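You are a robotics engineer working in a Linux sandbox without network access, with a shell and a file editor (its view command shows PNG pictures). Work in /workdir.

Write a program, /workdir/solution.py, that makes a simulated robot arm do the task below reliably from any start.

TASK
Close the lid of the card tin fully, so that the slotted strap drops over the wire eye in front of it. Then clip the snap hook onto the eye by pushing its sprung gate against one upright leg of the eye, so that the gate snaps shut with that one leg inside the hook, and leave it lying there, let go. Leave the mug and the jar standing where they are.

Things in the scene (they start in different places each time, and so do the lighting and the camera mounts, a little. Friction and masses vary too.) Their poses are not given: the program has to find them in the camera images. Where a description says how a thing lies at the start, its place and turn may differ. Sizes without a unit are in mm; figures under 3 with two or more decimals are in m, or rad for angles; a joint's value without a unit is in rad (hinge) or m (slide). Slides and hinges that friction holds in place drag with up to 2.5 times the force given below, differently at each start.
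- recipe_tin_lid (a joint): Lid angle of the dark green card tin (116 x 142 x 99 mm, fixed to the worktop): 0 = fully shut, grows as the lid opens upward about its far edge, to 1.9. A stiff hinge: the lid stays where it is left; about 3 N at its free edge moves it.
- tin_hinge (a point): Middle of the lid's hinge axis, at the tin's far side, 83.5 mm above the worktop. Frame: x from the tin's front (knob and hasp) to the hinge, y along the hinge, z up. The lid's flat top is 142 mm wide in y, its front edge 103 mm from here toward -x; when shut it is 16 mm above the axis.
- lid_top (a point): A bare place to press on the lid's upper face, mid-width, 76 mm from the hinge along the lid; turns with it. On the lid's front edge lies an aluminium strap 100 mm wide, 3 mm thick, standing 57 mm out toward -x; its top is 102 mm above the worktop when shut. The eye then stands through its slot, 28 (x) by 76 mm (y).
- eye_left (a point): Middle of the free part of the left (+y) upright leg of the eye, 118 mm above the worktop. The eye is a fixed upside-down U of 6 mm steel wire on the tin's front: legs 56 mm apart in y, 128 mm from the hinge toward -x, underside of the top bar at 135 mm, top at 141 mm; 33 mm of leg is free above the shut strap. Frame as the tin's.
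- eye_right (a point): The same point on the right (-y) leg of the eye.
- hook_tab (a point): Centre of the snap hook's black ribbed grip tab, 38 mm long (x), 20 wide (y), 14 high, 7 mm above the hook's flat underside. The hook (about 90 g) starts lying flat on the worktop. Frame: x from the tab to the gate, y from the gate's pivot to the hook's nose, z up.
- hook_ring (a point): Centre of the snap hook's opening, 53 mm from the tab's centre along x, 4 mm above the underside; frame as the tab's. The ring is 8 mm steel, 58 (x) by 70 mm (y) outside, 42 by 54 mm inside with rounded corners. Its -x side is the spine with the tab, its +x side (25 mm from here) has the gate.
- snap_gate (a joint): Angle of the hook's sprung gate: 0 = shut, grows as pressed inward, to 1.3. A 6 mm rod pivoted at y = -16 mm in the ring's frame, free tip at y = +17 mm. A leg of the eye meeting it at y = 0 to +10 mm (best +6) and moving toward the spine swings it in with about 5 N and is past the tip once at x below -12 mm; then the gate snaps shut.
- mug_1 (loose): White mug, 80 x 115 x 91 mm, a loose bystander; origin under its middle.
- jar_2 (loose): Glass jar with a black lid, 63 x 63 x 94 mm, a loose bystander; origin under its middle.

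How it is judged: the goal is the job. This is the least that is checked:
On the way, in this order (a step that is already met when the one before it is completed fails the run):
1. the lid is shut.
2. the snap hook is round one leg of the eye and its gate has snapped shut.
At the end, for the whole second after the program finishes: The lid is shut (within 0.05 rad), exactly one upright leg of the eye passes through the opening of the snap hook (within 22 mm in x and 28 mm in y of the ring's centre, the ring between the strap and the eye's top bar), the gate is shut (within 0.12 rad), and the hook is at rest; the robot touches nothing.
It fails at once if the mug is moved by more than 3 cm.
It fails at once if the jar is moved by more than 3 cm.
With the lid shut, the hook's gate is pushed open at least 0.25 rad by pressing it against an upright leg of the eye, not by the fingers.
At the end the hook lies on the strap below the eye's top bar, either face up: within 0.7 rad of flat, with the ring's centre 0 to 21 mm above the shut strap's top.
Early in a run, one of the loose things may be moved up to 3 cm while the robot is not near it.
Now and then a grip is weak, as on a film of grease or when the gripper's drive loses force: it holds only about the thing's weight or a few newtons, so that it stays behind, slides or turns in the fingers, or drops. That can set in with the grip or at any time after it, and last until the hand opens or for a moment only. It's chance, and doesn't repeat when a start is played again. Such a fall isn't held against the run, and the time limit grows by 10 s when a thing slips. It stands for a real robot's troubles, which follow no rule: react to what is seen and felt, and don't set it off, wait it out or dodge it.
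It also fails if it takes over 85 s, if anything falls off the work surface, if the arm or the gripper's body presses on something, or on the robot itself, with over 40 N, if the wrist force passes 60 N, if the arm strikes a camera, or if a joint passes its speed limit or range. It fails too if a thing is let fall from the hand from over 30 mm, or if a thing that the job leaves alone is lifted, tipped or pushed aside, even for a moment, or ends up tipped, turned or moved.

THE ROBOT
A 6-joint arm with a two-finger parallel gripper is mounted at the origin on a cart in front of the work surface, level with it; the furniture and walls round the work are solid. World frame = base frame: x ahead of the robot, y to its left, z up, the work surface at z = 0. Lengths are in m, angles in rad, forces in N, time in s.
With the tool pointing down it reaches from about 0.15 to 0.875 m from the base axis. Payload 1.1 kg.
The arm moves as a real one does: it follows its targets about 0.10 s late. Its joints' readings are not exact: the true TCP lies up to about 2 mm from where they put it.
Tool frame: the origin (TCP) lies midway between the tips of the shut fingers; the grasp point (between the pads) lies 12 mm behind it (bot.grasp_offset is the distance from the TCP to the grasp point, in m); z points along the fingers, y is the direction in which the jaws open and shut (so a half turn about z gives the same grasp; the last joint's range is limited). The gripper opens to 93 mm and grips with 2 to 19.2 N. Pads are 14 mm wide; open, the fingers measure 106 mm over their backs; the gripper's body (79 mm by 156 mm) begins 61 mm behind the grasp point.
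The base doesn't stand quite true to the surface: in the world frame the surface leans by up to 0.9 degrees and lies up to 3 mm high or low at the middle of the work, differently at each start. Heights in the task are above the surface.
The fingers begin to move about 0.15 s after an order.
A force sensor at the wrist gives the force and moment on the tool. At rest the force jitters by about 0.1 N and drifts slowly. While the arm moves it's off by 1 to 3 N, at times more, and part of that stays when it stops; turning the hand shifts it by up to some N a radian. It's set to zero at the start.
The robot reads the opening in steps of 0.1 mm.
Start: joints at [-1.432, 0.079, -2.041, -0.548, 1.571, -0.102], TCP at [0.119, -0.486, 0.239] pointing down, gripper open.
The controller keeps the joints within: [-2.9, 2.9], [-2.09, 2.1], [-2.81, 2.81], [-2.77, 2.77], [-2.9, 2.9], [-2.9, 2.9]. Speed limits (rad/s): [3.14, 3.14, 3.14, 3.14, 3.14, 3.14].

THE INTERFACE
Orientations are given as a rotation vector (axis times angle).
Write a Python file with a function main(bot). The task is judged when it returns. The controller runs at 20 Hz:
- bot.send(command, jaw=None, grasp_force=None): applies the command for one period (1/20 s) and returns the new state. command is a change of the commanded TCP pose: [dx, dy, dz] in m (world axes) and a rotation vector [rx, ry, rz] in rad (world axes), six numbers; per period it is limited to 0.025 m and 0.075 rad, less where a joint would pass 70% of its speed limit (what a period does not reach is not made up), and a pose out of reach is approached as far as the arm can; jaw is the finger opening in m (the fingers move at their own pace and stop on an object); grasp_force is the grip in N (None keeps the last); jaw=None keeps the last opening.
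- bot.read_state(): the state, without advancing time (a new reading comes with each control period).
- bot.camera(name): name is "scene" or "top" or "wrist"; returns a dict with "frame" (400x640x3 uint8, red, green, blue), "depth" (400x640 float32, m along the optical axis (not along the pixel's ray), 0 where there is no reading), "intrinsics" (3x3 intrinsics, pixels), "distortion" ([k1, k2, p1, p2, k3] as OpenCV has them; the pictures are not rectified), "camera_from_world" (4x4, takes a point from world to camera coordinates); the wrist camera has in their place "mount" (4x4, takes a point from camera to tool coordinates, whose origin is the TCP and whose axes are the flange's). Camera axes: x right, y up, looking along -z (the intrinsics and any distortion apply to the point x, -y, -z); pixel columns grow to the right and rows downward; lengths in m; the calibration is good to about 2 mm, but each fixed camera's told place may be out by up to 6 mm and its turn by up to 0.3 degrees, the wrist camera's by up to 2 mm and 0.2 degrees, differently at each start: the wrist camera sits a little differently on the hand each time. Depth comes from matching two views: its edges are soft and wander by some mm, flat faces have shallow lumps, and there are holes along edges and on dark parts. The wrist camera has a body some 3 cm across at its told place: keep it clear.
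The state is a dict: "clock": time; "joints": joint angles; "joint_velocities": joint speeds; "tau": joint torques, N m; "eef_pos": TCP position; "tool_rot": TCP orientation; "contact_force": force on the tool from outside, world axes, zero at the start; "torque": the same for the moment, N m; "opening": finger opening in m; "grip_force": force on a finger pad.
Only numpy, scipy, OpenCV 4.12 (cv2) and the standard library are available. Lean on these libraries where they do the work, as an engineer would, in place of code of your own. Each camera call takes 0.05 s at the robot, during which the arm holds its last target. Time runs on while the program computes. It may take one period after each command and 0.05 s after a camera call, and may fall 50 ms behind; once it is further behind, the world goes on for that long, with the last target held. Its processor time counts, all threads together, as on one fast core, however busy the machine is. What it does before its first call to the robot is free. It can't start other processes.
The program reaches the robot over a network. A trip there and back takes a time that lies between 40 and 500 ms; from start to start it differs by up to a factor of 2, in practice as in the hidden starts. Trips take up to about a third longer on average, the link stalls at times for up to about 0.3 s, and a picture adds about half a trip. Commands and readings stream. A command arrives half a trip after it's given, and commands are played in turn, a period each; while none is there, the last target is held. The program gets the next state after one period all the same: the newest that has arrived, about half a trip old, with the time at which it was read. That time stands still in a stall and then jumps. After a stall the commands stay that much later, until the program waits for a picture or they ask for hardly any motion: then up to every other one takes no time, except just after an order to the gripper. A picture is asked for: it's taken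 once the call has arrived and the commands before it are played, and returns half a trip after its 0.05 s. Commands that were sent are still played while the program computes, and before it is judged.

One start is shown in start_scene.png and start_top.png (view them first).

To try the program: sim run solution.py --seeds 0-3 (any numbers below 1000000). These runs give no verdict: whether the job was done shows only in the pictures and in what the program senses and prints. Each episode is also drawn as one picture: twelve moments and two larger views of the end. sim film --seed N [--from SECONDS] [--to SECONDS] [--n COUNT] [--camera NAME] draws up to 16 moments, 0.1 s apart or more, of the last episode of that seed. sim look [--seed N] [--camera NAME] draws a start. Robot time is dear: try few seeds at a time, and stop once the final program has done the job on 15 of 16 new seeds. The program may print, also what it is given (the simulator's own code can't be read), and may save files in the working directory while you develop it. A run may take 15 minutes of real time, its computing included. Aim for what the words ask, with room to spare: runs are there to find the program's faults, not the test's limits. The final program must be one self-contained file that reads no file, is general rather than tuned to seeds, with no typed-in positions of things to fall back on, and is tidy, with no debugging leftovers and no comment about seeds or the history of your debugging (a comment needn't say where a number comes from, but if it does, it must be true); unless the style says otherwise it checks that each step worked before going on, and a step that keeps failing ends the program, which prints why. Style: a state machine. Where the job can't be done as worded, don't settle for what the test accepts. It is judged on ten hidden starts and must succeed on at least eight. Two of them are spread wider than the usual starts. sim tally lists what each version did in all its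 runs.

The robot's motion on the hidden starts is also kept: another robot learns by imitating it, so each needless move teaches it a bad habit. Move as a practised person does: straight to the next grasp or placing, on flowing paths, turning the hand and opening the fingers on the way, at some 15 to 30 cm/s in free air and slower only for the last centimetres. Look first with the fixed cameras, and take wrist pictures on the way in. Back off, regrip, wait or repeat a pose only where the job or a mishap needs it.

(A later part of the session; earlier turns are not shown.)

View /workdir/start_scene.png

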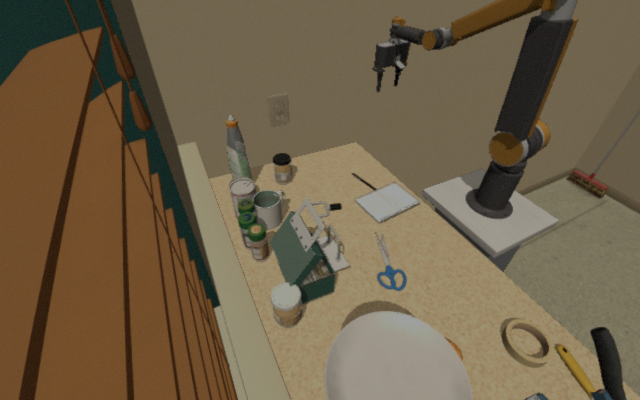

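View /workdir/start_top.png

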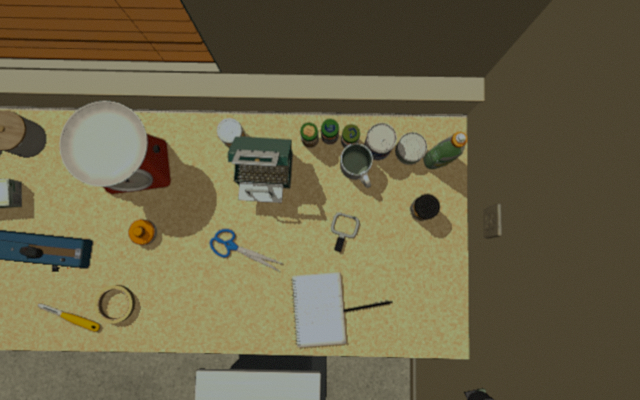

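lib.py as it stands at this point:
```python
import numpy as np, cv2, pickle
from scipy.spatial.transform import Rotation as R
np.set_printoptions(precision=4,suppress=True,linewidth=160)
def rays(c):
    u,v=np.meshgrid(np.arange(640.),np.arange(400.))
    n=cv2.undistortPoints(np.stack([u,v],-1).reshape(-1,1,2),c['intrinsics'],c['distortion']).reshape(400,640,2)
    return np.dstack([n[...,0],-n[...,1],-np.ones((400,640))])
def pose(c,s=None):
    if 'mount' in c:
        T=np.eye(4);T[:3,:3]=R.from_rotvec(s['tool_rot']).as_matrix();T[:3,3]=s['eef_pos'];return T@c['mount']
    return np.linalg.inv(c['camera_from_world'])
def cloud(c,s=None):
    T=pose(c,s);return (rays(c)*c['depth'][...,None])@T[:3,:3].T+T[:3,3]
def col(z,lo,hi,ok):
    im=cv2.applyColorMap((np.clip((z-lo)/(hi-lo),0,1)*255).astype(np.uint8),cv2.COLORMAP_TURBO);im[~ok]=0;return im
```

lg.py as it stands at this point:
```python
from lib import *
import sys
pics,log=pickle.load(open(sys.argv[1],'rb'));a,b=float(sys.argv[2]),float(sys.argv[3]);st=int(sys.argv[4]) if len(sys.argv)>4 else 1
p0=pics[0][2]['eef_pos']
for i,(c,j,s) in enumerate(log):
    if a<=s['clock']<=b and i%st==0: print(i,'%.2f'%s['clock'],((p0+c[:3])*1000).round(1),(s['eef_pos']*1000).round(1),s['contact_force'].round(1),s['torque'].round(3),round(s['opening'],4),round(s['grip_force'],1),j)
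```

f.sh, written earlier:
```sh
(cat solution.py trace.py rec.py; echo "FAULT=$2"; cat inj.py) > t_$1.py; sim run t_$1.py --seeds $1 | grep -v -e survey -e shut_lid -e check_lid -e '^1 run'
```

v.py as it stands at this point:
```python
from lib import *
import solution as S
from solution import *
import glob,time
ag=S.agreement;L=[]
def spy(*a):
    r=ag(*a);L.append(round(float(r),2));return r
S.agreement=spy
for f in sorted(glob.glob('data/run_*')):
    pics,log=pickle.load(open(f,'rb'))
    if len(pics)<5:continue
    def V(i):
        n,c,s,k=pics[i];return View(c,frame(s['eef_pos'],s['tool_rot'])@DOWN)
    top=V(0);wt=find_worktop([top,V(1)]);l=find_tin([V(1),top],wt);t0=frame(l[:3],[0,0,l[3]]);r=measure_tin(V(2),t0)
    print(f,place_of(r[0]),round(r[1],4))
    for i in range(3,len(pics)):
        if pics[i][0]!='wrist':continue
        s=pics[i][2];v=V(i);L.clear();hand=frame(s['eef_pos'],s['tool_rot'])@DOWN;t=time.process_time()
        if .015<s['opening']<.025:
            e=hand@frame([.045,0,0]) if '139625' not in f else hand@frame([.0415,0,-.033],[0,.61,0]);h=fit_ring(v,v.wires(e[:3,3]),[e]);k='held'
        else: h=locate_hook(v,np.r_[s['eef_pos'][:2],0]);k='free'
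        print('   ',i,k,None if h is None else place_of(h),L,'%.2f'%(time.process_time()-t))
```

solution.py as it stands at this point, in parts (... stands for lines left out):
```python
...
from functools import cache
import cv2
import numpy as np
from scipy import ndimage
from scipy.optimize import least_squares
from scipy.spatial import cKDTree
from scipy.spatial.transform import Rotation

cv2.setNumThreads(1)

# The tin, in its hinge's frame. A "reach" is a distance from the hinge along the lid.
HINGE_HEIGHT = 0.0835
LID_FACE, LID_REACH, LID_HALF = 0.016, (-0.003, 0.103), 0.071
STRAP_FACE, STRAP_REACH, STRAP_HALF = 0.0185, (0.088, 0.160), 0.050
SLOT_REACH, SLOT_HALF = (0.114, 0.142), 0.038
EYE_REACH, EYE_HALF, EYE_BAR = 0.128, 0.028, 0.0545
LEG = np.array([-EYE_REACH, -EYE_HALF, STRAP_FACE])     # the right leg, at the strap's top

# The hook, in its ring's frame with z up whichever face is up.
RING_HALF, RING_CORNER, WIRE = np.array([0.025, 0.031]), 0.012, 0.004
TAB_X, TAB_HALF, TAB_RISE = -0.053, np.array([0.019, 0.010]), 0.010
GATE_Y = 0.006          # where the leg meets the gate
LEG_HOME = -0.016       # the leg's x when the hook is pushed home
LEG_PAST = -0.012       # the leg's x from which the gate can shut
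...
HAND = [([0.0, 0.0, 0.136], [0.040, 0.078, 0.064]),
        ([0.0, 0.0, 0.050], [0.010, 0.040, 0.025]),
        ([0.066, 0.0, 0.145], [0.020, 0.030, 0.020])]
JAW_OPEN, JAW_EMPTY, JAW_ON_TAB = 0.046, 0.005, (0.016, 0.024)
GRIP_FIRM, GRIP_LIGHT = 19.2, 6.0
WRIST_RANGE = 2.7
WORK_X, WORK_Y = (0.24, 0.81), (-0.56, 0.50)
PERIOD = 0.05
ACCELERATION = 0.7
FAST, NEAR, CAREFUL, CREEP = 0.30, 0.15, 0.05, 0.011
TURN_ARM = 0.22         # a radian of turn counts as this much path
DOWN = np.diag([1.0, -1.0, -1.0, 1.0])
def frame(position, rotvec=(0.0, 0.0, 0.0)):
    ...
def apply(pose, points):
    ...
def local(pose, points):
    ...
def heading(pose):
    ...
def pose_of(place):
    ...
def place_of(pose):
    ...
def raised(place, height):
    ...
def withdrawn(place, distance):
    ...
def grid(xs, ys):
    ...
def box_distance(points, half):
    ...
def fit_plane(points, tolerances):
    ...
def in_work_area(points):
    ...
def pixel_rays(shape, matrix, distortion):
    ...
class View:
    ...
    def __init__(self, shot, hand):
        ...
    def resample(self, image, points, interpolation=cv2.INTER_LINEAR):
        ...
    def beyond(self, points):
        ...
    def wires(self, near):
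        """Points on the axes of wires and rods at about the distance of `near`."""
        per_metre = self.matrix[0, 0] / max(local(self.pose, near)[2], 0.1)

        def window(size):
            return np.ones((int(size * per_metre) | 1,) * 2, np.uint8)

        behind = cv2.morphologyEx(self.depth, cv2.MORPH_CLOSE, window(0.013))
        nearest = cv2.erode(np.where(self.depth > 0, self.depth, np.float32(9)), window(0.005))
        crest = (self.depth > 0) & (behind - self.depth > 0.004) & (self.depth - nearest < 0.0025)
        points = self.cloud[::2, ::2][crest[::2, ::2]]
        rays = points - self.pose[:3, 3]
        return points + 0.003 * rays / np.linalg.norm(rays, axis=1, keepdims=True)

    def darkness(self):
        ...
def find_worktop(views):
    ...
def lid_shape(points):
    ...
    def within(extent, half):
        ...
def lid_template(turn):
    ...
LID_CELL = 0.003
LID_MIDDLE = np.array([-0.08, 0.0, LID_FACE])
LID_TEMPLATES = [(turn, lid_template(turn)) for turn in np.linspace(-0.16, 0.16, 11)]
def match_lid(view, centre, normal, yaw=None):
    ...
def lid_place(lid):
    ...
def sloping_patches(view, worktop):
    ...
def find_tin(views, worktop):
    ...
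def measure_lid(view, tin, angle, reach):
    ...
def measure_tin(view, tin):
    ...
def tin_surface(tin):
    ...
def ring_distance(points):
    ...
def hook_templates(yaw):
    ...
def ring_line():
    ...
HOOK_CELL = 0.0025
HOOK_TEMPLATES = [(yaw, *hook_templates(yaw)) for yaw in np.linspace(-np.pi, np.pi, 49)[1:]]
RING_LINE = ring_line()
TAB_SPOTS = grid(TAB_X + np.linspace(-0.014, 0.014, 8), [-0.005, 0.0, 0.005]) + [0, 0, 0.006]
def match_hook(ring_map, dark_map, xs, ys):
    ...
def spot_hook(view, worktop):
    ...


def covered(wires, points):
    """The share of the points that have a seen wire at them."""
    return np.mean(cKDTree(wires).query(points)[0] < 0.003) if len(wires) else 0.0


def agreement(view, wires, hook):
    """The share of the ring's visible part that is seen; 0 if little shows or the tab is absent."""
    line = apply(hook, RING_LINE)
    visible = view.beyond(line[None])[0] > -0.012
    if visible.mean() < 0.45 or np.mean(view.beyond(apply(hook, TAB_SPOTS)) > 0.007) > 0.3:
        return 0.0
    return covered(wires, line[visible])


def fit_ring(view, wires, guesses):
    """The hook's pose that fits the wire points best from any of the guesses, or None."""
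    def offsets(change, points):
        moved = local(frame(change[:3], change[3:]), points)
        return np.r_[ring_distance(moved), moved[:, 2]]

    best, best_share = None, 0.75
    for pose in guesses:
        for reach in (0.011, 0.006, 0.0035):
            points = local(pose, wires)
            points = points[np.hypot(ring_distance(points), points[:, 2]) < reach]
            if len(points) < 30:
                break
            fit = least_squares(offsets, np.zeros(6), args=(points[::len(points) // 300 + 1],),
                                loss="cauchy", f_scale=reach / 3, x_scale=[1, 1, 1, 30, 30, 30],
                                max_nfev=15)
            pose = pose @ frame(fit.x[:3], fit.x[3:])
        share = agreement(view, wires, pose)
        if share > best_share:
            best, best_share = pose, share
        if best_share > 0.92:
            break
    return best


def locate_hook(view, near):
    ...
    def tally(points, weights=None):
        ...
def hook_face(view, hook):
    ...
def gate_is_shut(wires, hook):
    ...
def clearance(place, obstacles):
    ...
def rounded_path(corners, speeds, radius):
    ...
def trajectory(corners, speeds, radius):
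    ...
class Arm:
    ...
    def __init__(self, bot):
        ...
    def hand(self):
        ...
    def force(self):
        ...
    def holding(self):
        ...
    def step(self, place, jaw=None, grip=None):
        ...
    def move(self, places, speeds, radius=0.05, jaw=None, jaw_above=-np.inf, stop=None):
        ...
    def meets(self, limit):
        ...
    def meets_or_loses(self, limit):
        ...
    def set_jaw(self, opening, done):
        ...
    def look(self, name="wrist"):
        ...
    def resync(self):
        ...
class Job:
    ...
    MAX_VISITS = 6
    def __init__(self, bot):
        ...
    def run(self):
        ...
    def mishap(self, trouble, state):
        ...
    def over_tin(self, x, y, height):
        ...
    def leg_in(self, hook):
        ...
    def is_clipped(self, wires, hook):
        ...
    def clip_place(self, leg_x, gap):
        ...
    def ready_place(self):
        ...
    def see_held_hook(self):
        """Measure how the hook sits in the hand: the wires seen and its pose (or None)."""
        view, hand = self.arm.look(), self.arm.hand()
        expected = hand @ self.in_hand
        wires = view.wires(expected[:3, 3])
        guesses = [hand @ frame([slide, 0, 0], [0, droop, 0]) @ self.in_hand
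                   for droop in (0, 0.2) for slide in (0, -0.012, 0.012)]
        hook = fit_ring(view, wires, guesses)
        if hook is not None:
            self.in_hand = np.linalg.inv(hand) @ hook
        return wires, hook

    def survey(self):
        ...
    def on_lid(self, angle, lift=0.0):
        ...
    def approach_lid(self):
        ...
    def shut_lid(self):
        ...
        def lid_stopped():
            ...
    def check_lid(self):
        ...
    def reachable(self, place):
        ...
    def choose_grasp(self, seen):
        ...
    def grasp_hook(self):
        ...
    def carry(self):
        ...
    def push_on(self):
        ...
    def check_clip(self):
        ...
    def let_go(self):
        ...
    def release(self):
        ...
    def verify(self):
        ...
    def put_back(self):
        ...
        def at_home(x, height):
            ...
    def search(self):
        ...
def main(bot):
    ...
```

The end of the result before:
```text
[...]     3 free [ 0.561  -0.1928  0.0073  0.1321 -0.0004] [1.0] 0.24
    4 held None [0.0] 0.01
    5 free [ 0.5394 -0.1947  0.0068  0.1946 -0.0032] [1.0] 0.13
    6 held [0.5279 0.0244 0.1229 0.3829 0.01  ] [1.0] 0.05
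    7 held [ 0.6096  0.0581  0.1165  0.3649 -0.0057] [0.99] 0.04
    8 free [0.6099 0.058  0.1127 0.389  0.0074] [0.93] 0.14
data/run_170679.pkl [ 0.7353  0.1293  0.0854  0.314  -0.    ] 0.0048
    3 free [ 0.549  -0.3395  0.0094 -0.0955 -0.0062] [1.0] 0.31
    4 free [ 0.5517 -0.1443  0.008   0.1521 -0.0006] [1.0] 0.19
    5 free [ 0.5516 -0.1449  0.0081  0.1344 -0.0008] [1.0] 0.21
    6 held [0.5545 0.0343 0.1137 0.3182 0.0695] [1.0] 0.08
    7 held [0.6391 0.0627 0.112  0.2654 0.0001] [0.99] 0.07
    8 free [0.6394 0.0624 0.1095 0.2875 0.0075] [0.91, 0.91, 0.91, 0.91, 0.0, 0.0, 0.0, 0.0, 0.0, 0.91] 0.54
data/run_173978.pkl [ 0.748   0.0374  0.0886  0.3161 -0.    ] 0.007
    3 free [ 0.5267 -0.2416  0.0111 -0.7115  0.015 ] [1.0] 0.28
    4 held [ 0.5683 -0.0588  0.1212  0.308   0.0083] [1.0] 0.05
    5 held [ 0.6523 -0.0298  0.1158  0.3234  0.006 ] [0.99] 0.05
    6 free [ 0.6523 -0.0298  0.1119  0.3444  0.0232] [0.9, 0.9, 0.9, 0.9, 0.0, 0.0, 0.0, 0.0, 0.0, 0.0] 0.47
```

```bash
cd /workdir; python3 - <<'E'
s=open('solution.py').read()
s=s.replace("(-0.003, 0.103)","(0.004, 0.103)")
a=s.index("def agreement");b=s.index("    def offsets")
s=s[:a]+'''def agreement(view, wires, hook, held):
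    """The share of the ring's visible part that is seen where it should be.

    It is 0 if too little shows, or if the tab, unless the fingers hide it, is not there.
    """
    line = apply(hook, RING_LINE)
    visible = view.beyond(line[None])[0] > -0.012
    tab_seen = np.mean(np.abs(view.beyond(apply(hook, TAB_SPOTS)) + 0.002) < 0.007) > 0.4
    return covered(wires, line[visible]) if visible.mean() > 0.5 and (held or tab_seen) else 0.0


def fit_ring(view, wires, guesses, held=False):
    """The hook's pose that fits the wire points best from any of the guesses, or None."""
'''+s[b:]
s=s.replace("agreement(view, wires, pose)","agreement(view, wires, pose, held)").replace("best_share > 0.92","best_share > 0.88")
s=s.replace("hook = fit_ring(view, wires, guesses)","hook = fit_ring(view, wires, guesses, held=True)")
open('solution.py','w').write(s)
E
sed -i 's/,\[e\]);k/,[e],True);k/' v.py; python3 v.py | grep -e None -e 155701 -e "0.0, "; sed -i "s/-e survey -e shut_lid -e check_lid//" f.sh
sh f.sh 10 "('push_on',5,0.024,5)" ; sh f.sh 11 "('push_on',16,0.024,5)"
```

```text
    5 held None [0.57] 0.08
    3 free None [0.0, 0.0] 0.37
data/run_155701.pkl [ 0.7149  0.07    0.0866 -0.369  -0.    ] 0.0048
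    6 free None [0.0, 0.0, 0.0, 0.0, 0.0, 0.0, 0.0] 0.51
    4 held None [0.0] 0.01
seed 10: ran (45.36 s, 2.42 s of it while the program computed)
  peaks (forces smoothed over 0.04 s; joint_speed as a share of its limit): {'wrist_N': 27.83, 'joint_speed': 0.4}
  printed:
      [0.5] survey F [ 0.   0.1 -0. ] angle 0.484 tin [ 0.7133  0.0759  0.0858 -0.3601  0.    ] hook [ 0.6225 -0.105   0.0053 -0.1309  0.    ]
      [4.6] approach_lid F [ 0.1 -0.8  0. ] angle 0.482 tin [ 0.7146  0.0675  0.0843 -0.3666  0.    ]
      [6.3] shut_lid F [-0.8  3.9  9.5] 
      [8.2] check_lid F [-0.1 -0.5  0. ] angle 0.005 tin [ 0.7131  0.0668  0.0865 -0.3995 -0.    ]
      [12.3] grasp_hook F [0.9 0.  0.3] inhand [ 0.0449  0.     -0.0003  0.      0.0186] face 1 open 0.0198 leg [-0.0662  0.2125]
      [14.3] carry F [ 0.2  0.2 -0.7] 
      FAULT ('push_on', 5, 0.024, 5)
      [15.7] push_on F [-0.4 -0.9  0.5] inhand [ 0.0444  0.0013 -0.001  -0.0296  0.0248] face 1 open 0.0042 leg [0.033  0.0062]
    16.1 s: the hook has left the fingers; next: verify
      [16.1] check_clip F [-0.  -0.6  0.1] inhand [ 0.0444  0.0013 -0.001  -0.0296  0.0248] face 1 open 0.0005 leg [0.0204 0.0062]
    17.8 s: the hook does not lie clipped on the strap; next: grasp_hook
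      [17.8] verify F [ 0.2 -0.7 -0.2] leg [-0.0457  0.0912] hook [-0.2273 -0.0555 -0.076  -1.7585  0.0013]
      [22.6] grasp_hook F [-9.6 -4.7 24.4] inhand [ 0.0477  0.      0.001   0.     -0.1933] face -1 open 0.0162 leg [-0.0516 -0.0869]
    22.7 s: the hook stayed behind; next: grasp_hook
      [22.7] carry F [-9.5 -4.9 24.4] 
      [28.5] grasp_hook F [ 0.1 -0.6  0.1] inhand [ 0.0427  0.     -0.0147  0.      0.2128] face 1 open 0.0208 leg [ 0.0481 -0.0161]
      [29.9] carry F [ 0.5  0.2 -1. ] 
    30.5 s: the hook has turned in the fingers; next: put_back
      [30.5] push_on F [ 0.2 -0.5 -1. ] inhand [ 0.019   0.0009 -0.0395 -0.0287  0.8565] face 1 open 0.0177 leg [0.0635 0.0058]
      [34.6] put_back F [ 0.1 -3.2 10.6] 
      [37.7] grasp_hook F [ 0.3 -0.  -0.3] inhand [ 0.045   0.     -0.0003  0.      0.0181] face 1 open 0.0198 leg [-0.0509  0.192 ]
      [39.6] carry F [-0.2 -0.4 -2.1] 
      [41.7] push_on F [ 0.2 -4.8 -1.5] inhand [ 0.0452  0.0003 -0.001  -0.0117  0.0266] face 1 open 0.0198 leg [-0.0035  0.007 ]
      [42.2] check_clip F [-0.1 -0.7 -1.4] inhand [ 0.0453  0.0006 -0.001  -0.0214  0.0259] face 1 open 0.0198 leg [-0.0162  0.0056]
      [42.8] release F [-0.  -0.9 -0. ] 
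      [43.9] verify F [ 0.2 -0.7 -0.2] leg [-0.0167  0.0052] hook [-0.1113 -0.0334  0.0232 -0.0065  0.0199]
    Done: the lid is shut and the hook lies clipped round one leg of the eye.
    data/run_155701.pkl
seed 10 drawn, picture: /workdir/pics/film_35_10.png
seed 11: ran (32.72 s, 1.17 s of it while the program computed)
  peaks (forces smoothed over 0.04 s; joint_speed as a share of its limit): {'wrist_N': 17.68, 'joint_speed': 0.44}
  printed:
      [0.8] survey F [ 0.1 -0.1 -0. ] angle 0.893 tin [ 0.6746 -0.0841  0.0837 -0.1986  0.    ] hook [ 0.47   -0.3475  0.0051 -0.5236  0.    ]
      [4.8] approach_lid F [0.7 0.2 0.4] angle 0.877 tin [ 0.6836 -0.0931  0.0782 -0.1942  0.    ]
      [6.2] shut_lid F [-2.6  3.   9.7] 
      [8.0] check_lid F [ 0.7  0.2 -0.1] angle 0.004 tin [ 0.6819 -0.0913  0.0799 -0.1908 -0.    ]
      [12.2] grasp_hook F [0.6 0.1 0.5] inhand [ 0.0449  0.      0.0008  0.     -0.0015] face 1 open 0.0232 leg [-0.0376  0.2389]
      [13.8] carry F [ 1.   0.5 -0.3] 
      FAULT ('push_on', 16, 0.024, 5)
      [16.0] push_on F [ 0.7  0.5 -0.3] inhand [0.0447 0.     0.0005 0.0053 0.0024] face 1 open 0.0035 leg [0.0063 0.0062]
    16.6 s: the hook has left the fingers; next: verify
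      [16.6] check_clip F [0.4 0.3 0. ] inhand [0.0447 0.     0.0005 0.0053 0.0024] face 1 open 0.0005 leg [-0.0151  0.0062]
    18.3 s: the hook does not lie clipped on the strap; next: grasp_hook
      [18.3] verify F [ 0.6  0.  -0.1] leg [-0.1356  0.0207] hook [-0.2547 -0.0539 -0.0761 -2.7839  0.0888]
      [23.6] grasp_hook F [ 0.6  3.  -1. ] inhand [ 0.0442  0.      0.0097  0.     -0.0927] face -1 open 0.0202 leg [-0.1305 -0.0281]
      [26.7] carry F [ 0.6 -0.6 -0.6] 
      [28.9] push_on F [ 0.3  2.4 -0.6] inhand [ 0.0442 -0.0035  0.0094 -0.0599 -0.0533] face -1 open 0.0200 leg [0.0006 0.0064]
      [29.4] check_clip F [ 0.4  0.  -0.8] inhand [ 0.0444 -0.0037  0.0095 -0.0656 -0.0463] face -1 open 0.0200 leg [-0.0161  0.0057]
      [30.1] release F [0.1 0.1 0.2] 
      [31.2] verify F [ 0.7  0.1 -0. ] leg [-0.0173  0.0061] hook [-0.1098 -0.0219  0.0263 -0.      0.1052]
    Done: the lid is shut and the hook lies clipped round one leg of the eye.
    data/run_154576.pkl
seed 11 drawn, picture: /workdir/pics/film_36_11.png
```

```bash
cd /workdir; cat > v3.py <<'E'
from lib import *
import solution as S
from solution import *
import sys
pics,log=pickle.load(open(sys.argv[1],'rb'));o=[]
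def px(v,p):
    q=local(v.pose,p);f=q[:,:2]/q[:,2:];f*=1+v.distortion[0]*(f**2).sum(1,keepdims=True);return (f*416+v.matrix[:2,2]).astype(int)
ag=S.agreement
def spy(v,w,h,held):
    r=ag(v,w,h,held);print('   ',place_of(h),round(r,2),(v.beyond(apply(h,RING_LINE)[None])>-.012).mean().round(2));return r
S.agreement=spy
for i in map(int,sys.argv[2:]):
    n,c,s,k=pics[i];v=View(c,frame(s['eef_pos'],s['tool_rot'])@DOWN);near=np.r_[s['eef_pos'][:2],0];print(i)
    h=locate_hook(v,near);im=(c['frame'][...,::-1]*1.3).clip(0,255).astype('u1').copy();z=col(np.nan_to_num(v.cloud[...,2]),-.005,.025,v.depth>0)
    for p in px(v,v.wires(near)):cv2.circle(z,tuple(map(int,p)),0,(255,255,255))
    if h is not None:
        for p in px(v,apply(h,np.vstack([RING_LINE,TAB_SPOTS.reshape(-1,3)]))):cv2.circle(im,tuple(map(int,p)),1,(0,0,255))
    o.append(np.vstack([im,z]))
cv2.imwrite('m.png',np.hstack(o))
E
python3 v3.py data/run_155701.pkl 7 8 9
```

View /workdir/m.png

```text
7
    [ 0.5471  0.1308  0.0088 -0.497   0.013 ] 0.98 0.62
8
    [ 0.4811  0.1042  0.0111 -1.841   0.0098] 0.81 1.0
    [ 0.4804  0.1     0.0111 -2.136   0.0136] 0.87 0.99
    [ 0.4811  0.1043  0.0111 -1.8352  0.0156] 0.78 1.0
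    [ 0.549   0.1288  0.0097 -0.5114  0.0193] 0.94 0.89
9
    [ 0.4797  0.1009  0.0112 -2.0605  0.0163] 0.82 1.0
    [ 0.4797  0.1009  0.0112 -2.0605  0.0163] 0.82 1.0
    [ 0.5494  0.129   0.0101 -0.5191  0.0105] 0.93 0.85
```

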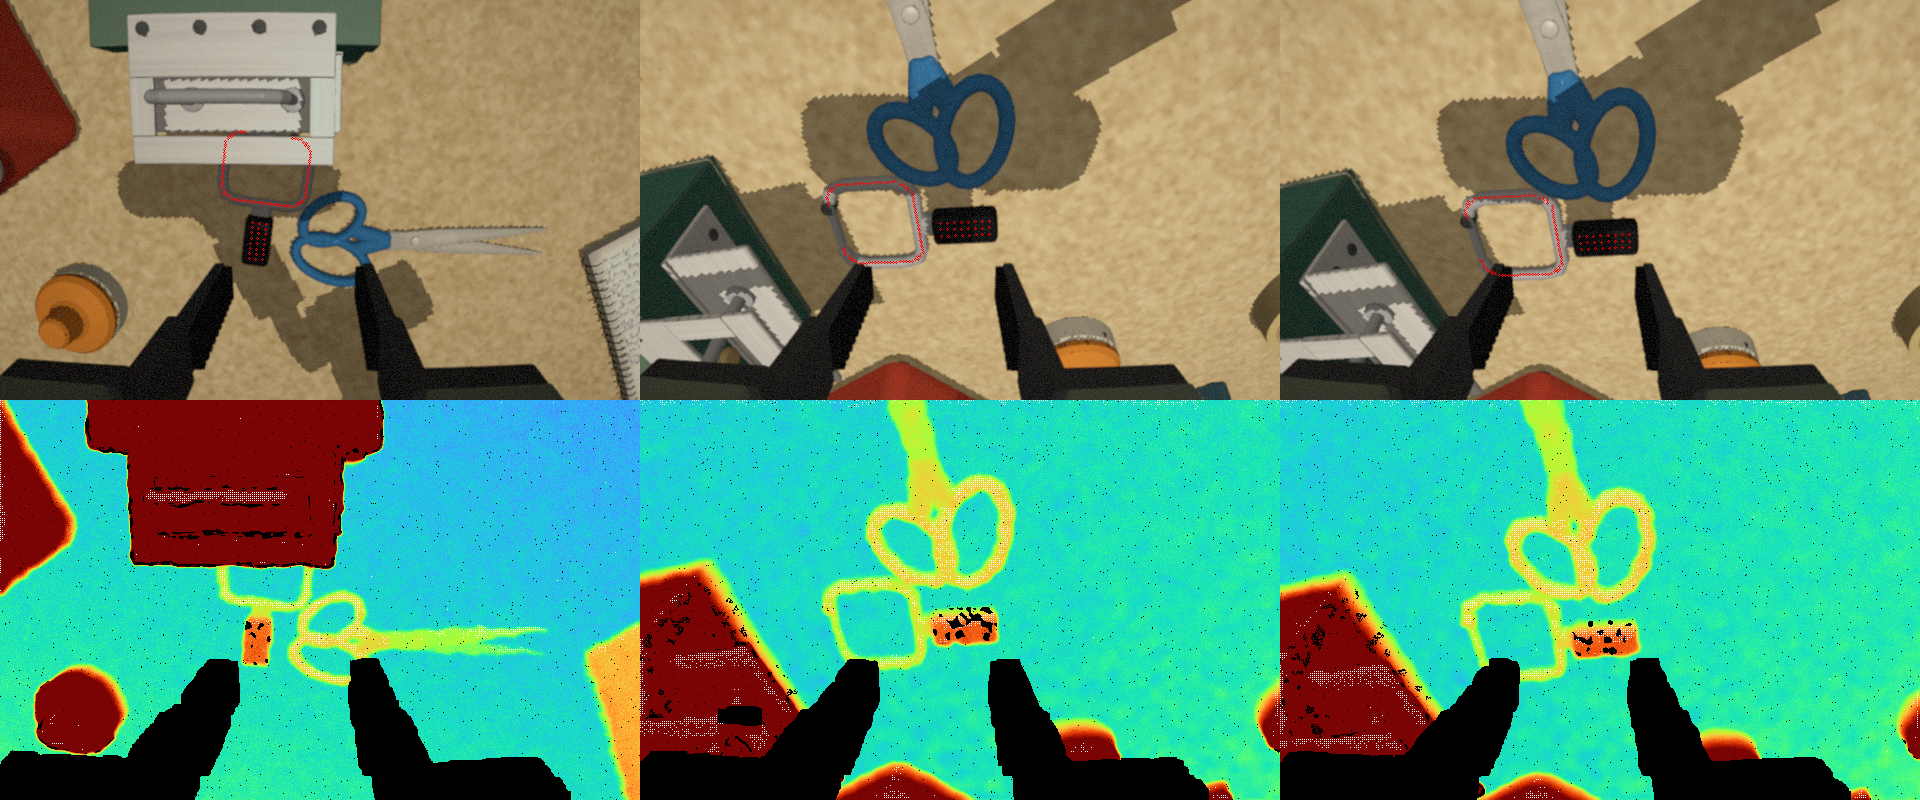

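```bash
cd /workdir; python3 - <<'E'
s=open('solution.py').read()
s=s.replace('''"""Points on the axes of wires and rods at about the distance of `near`."""''','''"""Points on the axes of grey wires and rods at about the distance of `near`."""''')
s=s.replace('''        points = self.cloud[::2, ::2][crest[::2, ::2]]
''','''        crest &= cv2.cvtColor(cv2.blur(self.rgb, (5, 5)), cv2.COLOR_RGB2HSV)[..., 1] < 135
        points = self.cloud[::2, ::2][crest[::2, ::2]]
''')
open('solution.py','w').write(s)
E
python3 v3.py data/run_155701.pkl 7 8 9 10; cat > v4.py <<'E'
from lib import *
from solution import *
import glob
for f in sorted(glob.glob('data/run_*')):
    pics,log=pickle.load(open(f,'rb'));r=[]
    for n,c,s,k in pics[3:5]+pics[-1:]:
        if n!='wrist':continue
        v=View(c,frame(s['eef_pos'],s['tool_rot'])@DOWN);h=locate_hook(v,np.r_[s['eef_pos'][:2],0])
        if h is not None:
            S=cv2.cvtColor(cv2.blur(v.rgb,(5,5)),cv2.COLOR_RGB2HSV)[...,1];r.append(np.percentile(v.resample(S,apply(h,RING_LINE)[None]),[50,95]))
    print(f,r)
pics,log=pickle.load(open('data/run_155701.pkl','rb'));S=cv2.cvtColor(cv2.blur(pics[8][1]['frame'],(5,5)),cv2.COLOR_RGB2HSV)[...,1];print(S[130,234],S[120,368],S[140,303],S[70,285])
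E
python3 v4.py; python3 lg.py data/run_155701.pkl 26.8 30 2
```

```text
7
    [ 0.5471  0.1308  0.0088 -0.497   0.013 ] 0.98 0.62
8
    [ 0.549   0.1288  0.0097 -0.5114  0.0193] 0.94 0.89
9
    [ 0.5494  0.129   0.0101 -0.5191  0.0105] 0.93 0.85
10
    [ 0.4996  0.1216  0.091  -0.423   0.638 ] 0.0 1.0
    [ 0.4996  0.1216  0.091  -0.423   0.638 ] 0.0 1.0
    [ 0.4996  0.1216  0.091  -0.423   0.638 ] 0.0 1.0
    [ 0.4996  0.1216  0.091  -0.423   0.638 ] 0.0 1.0
    [ 0.4996  0.1216  0.091  -0.423   0.638 ] 0.0 1.0
    [ 0.4996  0.1216  0.091  -0.423   0.638 ] 0.0 1.0
    [ 0.497   0.1269  0.0941  1.2283 -0.0543] 0.0 0.74
    [0.5021 0.1228 0.0898 0.8315 0.2438] 0.0 0.89
    [0.5001 0.1219 0.0909 0.7415 0.2978] 0.0 0.84
    [0.5021 0.1229 0.0898 0.8039 0.2588] 0.0 0.85
data/run_131004.pkl [array([19.  , 22.65]), array([16.  , 20.65])]
data/run_133213.pkl [array([23., 24.]), array([23., 25.])]
data/run_139625.pkl [array([19., 22.]), array([14., 17.])]
data/run_141360.pkl [array([19., 21.]), array([16., 19.])]
data/run_142645.pkl [array([31., 34.]), array([23.5 , 33.65])]
data/run_143960.pkl [array([21.  , 22.65]), array([21., 24.])]
data/run_145934.pkl [array([27.5, 33. ]), array([29.5, 33. ]), array([20.5, 33. ])]
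data/run_154576.pkl [array([20., 22.]), array([19., 21.])]
data/run_155701.pkl [array([22., 24.]), array([22., 24.])]
data/run_167540.pkl [array([22., 26.]), array([22., 25.])]
data/run_170679.pkl [array([12., 15.]), array([11., 14.]), array([ 8., 14.])]
data/run_173978.pkl [array([ 3., 10.]), array([ 4., 16.])]
184 174 170 163
426 26.86 [499.7 147.4  63.9] [497.6 139.9  68.9] [-0.8 -0.7 -0.7] [0.006 0.    0.012] 0.046 0.0 None
428 26.96 [500.3 149.1  62.9] [499.  141.8  68.5] [-0.5 -0.6 -0.2] [ 0.027 -0.009  0.023] 0.046 0.0 None
430 27.07 [500.8 150.8  62. ] [499.9 143.7  67.6] [-0.1 -0.9  0.3] [0.038 0.003 0.026] 0.046 0.0 None
432 27.17 [501.4 152.5  61. ] [500.5 145.4  66.6] [0.5 0.  0.9] [0.038 0.025 0.022] 0.046 0.0 None
434 27.25 [502.  154.1  59.5] [500.9 146.9  65.8] [ 0.2 -0.2 -0.7] [0.043 0.021 0.025] 0.046 0.0 None
436 27.36 [503.8 154.5  51. ] [501.6 148.8  64.8] [ 0.5 -0.8 -0.5] [0.064 0.035 0.032] 0.046 0.0 None
438 27.46 [506.2 153.3  37.6] [502.2 150.5  63.8] [0.1 0.2 0.2] [0.06  0.056 0.025] 0.046 0.0 None
440 27.55 [507.9 152.4  28. ] [502.7 152.1  62.9] [-0.  -1.   0.5] [0.066 0.06  0.03 ] 0.046 0.0 None
442 27.68 [508.8 151.9  23. ] [504.3 154.   59.7] [-0.1 -0.5  0.9] [0.068 0.068 0.032] 0.046 0.0 None
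444 27.77 [509.6 151.4  18.3] [505.5 154.   50.5] [-0.6 -1.   0.8] [0.065 0.09  0.023] 0.046 0.0 None
446 27.87 [510.2 151.1  15.2] [506.2 153.3  37. ] [ 0.  -0.4 -0.3] [0.071 0.078 0.029] 0.046 0.0 None
448 27.93 [510.2 151.1  15.2] [506.8 152.8  31. ] [ 0.2 -0.5 -1.2] [0.06  0.077 0.016] 0.046 0.0 None
450 27.93 [510.2 151.1  15.2] [506.9 152.7  30.3] [ 0.3 -0.5 -1. ] [0.07  0.093 0.02 ] 0.046 0.0 None
452 28.15 [510.2 151.1  15.2] [509.7 151.4  19.2] [ 0.2 -1.1  0.4] [0.067 0.084 0.02 ] 0.046 0.0 None
454 28.27 [510.2 151.1  15.2] [509.9 151.   15.9] [ 0.2 -0.6 -0.1] [0.061 0.081 0.027] 0.046 0.0 None
456 28.35 [510.2 151.1  15.2] [510.2 151.   15.8] [ 0.1 -0.7 -0. ] [0.061 0.082 0.029] 0.046 0.0 None
458 28.47 [510.2 151.1  15.2] [510.3 151.   15.9] [ 0.1 -0.6  0.1] [0.068 0.082 0.021] 0.0359 0.0 None
460 28.57 [510.2 151.1  16. ] [510.3 151.   15.9] [ 0.1 -0.5  0.1] [0.068 0.078 0.018] 0.0186 19.2 None
462 28.66 [510.2 151.1  22.3] [510.3 151.   15.9] [ 0.1 -0.6 -0.1] [0.056 0.089 0.017] 0.0186 19.2 None
464 28.77 [508.4 151.9  33.2] [510.3 151.   15.9] [ 0.  -0.5  0.1] [0.057 0.106 0.012] 0.0186 19.2 None
466 28.87 [499.8 155.5  39.9] [510.3 151.   15.9] [-0.3 -0.5  1.3] [0.034 0.131 0.003] 0.0186 19.2 None
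468 28.97 [490.3 159.5  47.6] [510.3 151.   15.9] [-0.3 -0.5  1.4] [0.035 0.132 0.013] 0.0186 19.2 None
470 29.06 [487.7 160.6  60.3] [509.9 150.8  16.2] [ 0.2 -0.8 -2. ] [0.087 0.104 0.031] 0.0186 19.2 None
472 29.15 [487.7 160.6  77.6] [509.8 150.7  21.9] [ 0.6 -0.3 -2. ] [0.094 0.12  0.019] 0.0185 19.2 None
474 29.25 [487.7 160.6  99.6] [507.9 151.3  32.9] [ 0.5 -0.4 -1.4] [0.082 0.08  0.012] 0.0183 19.2 None
476 29.37 [487.7 160.6 117. ] [498.2 155.4  41.9] [-0.1 -0.4 -1.5] [0.102 0.14  0.023] 0.0181 19.2 None
478 29.45 [486.6 158.2 130.3] [490.6 158.5  48.5] [ 0.5 -0.1 -2.6] [0.123 0.18  0.02 ] 0.0181 19.2 None
480 29.56 [482.5 148.9 133.2] [487.4 160.   62.2] [-0.1 -0.2 -1.8] [0.122 0.154 0.009] 0.0179 19.2 None
482 29.66 [478.1 139.3 128.7] [486.7 160.   79.7] [-0.8 -0.  -2.2] [0.113 0.136 0.024] 0.0177 19.2 None
484 29.76 [475.2 132.9 125.5] [486.5 159.9 100.5] [-1.1 -1.5 -0.7] [0.11  0.125 0.027] 0.0177 19.2 None
486 29.87 [474.3 130.7 124.4] [486.7 159.9 119.5] [ 0.5  0.2 -1. ] [0.118 0.098 0.029] 0.0177 19.2 None
488 29.98 [474.3 130.7 124.4] [485.6 156.1 132.7] [-0.   0.1  0.6] [0.153 0.077 0.047] 0.0178 19.2 None
```

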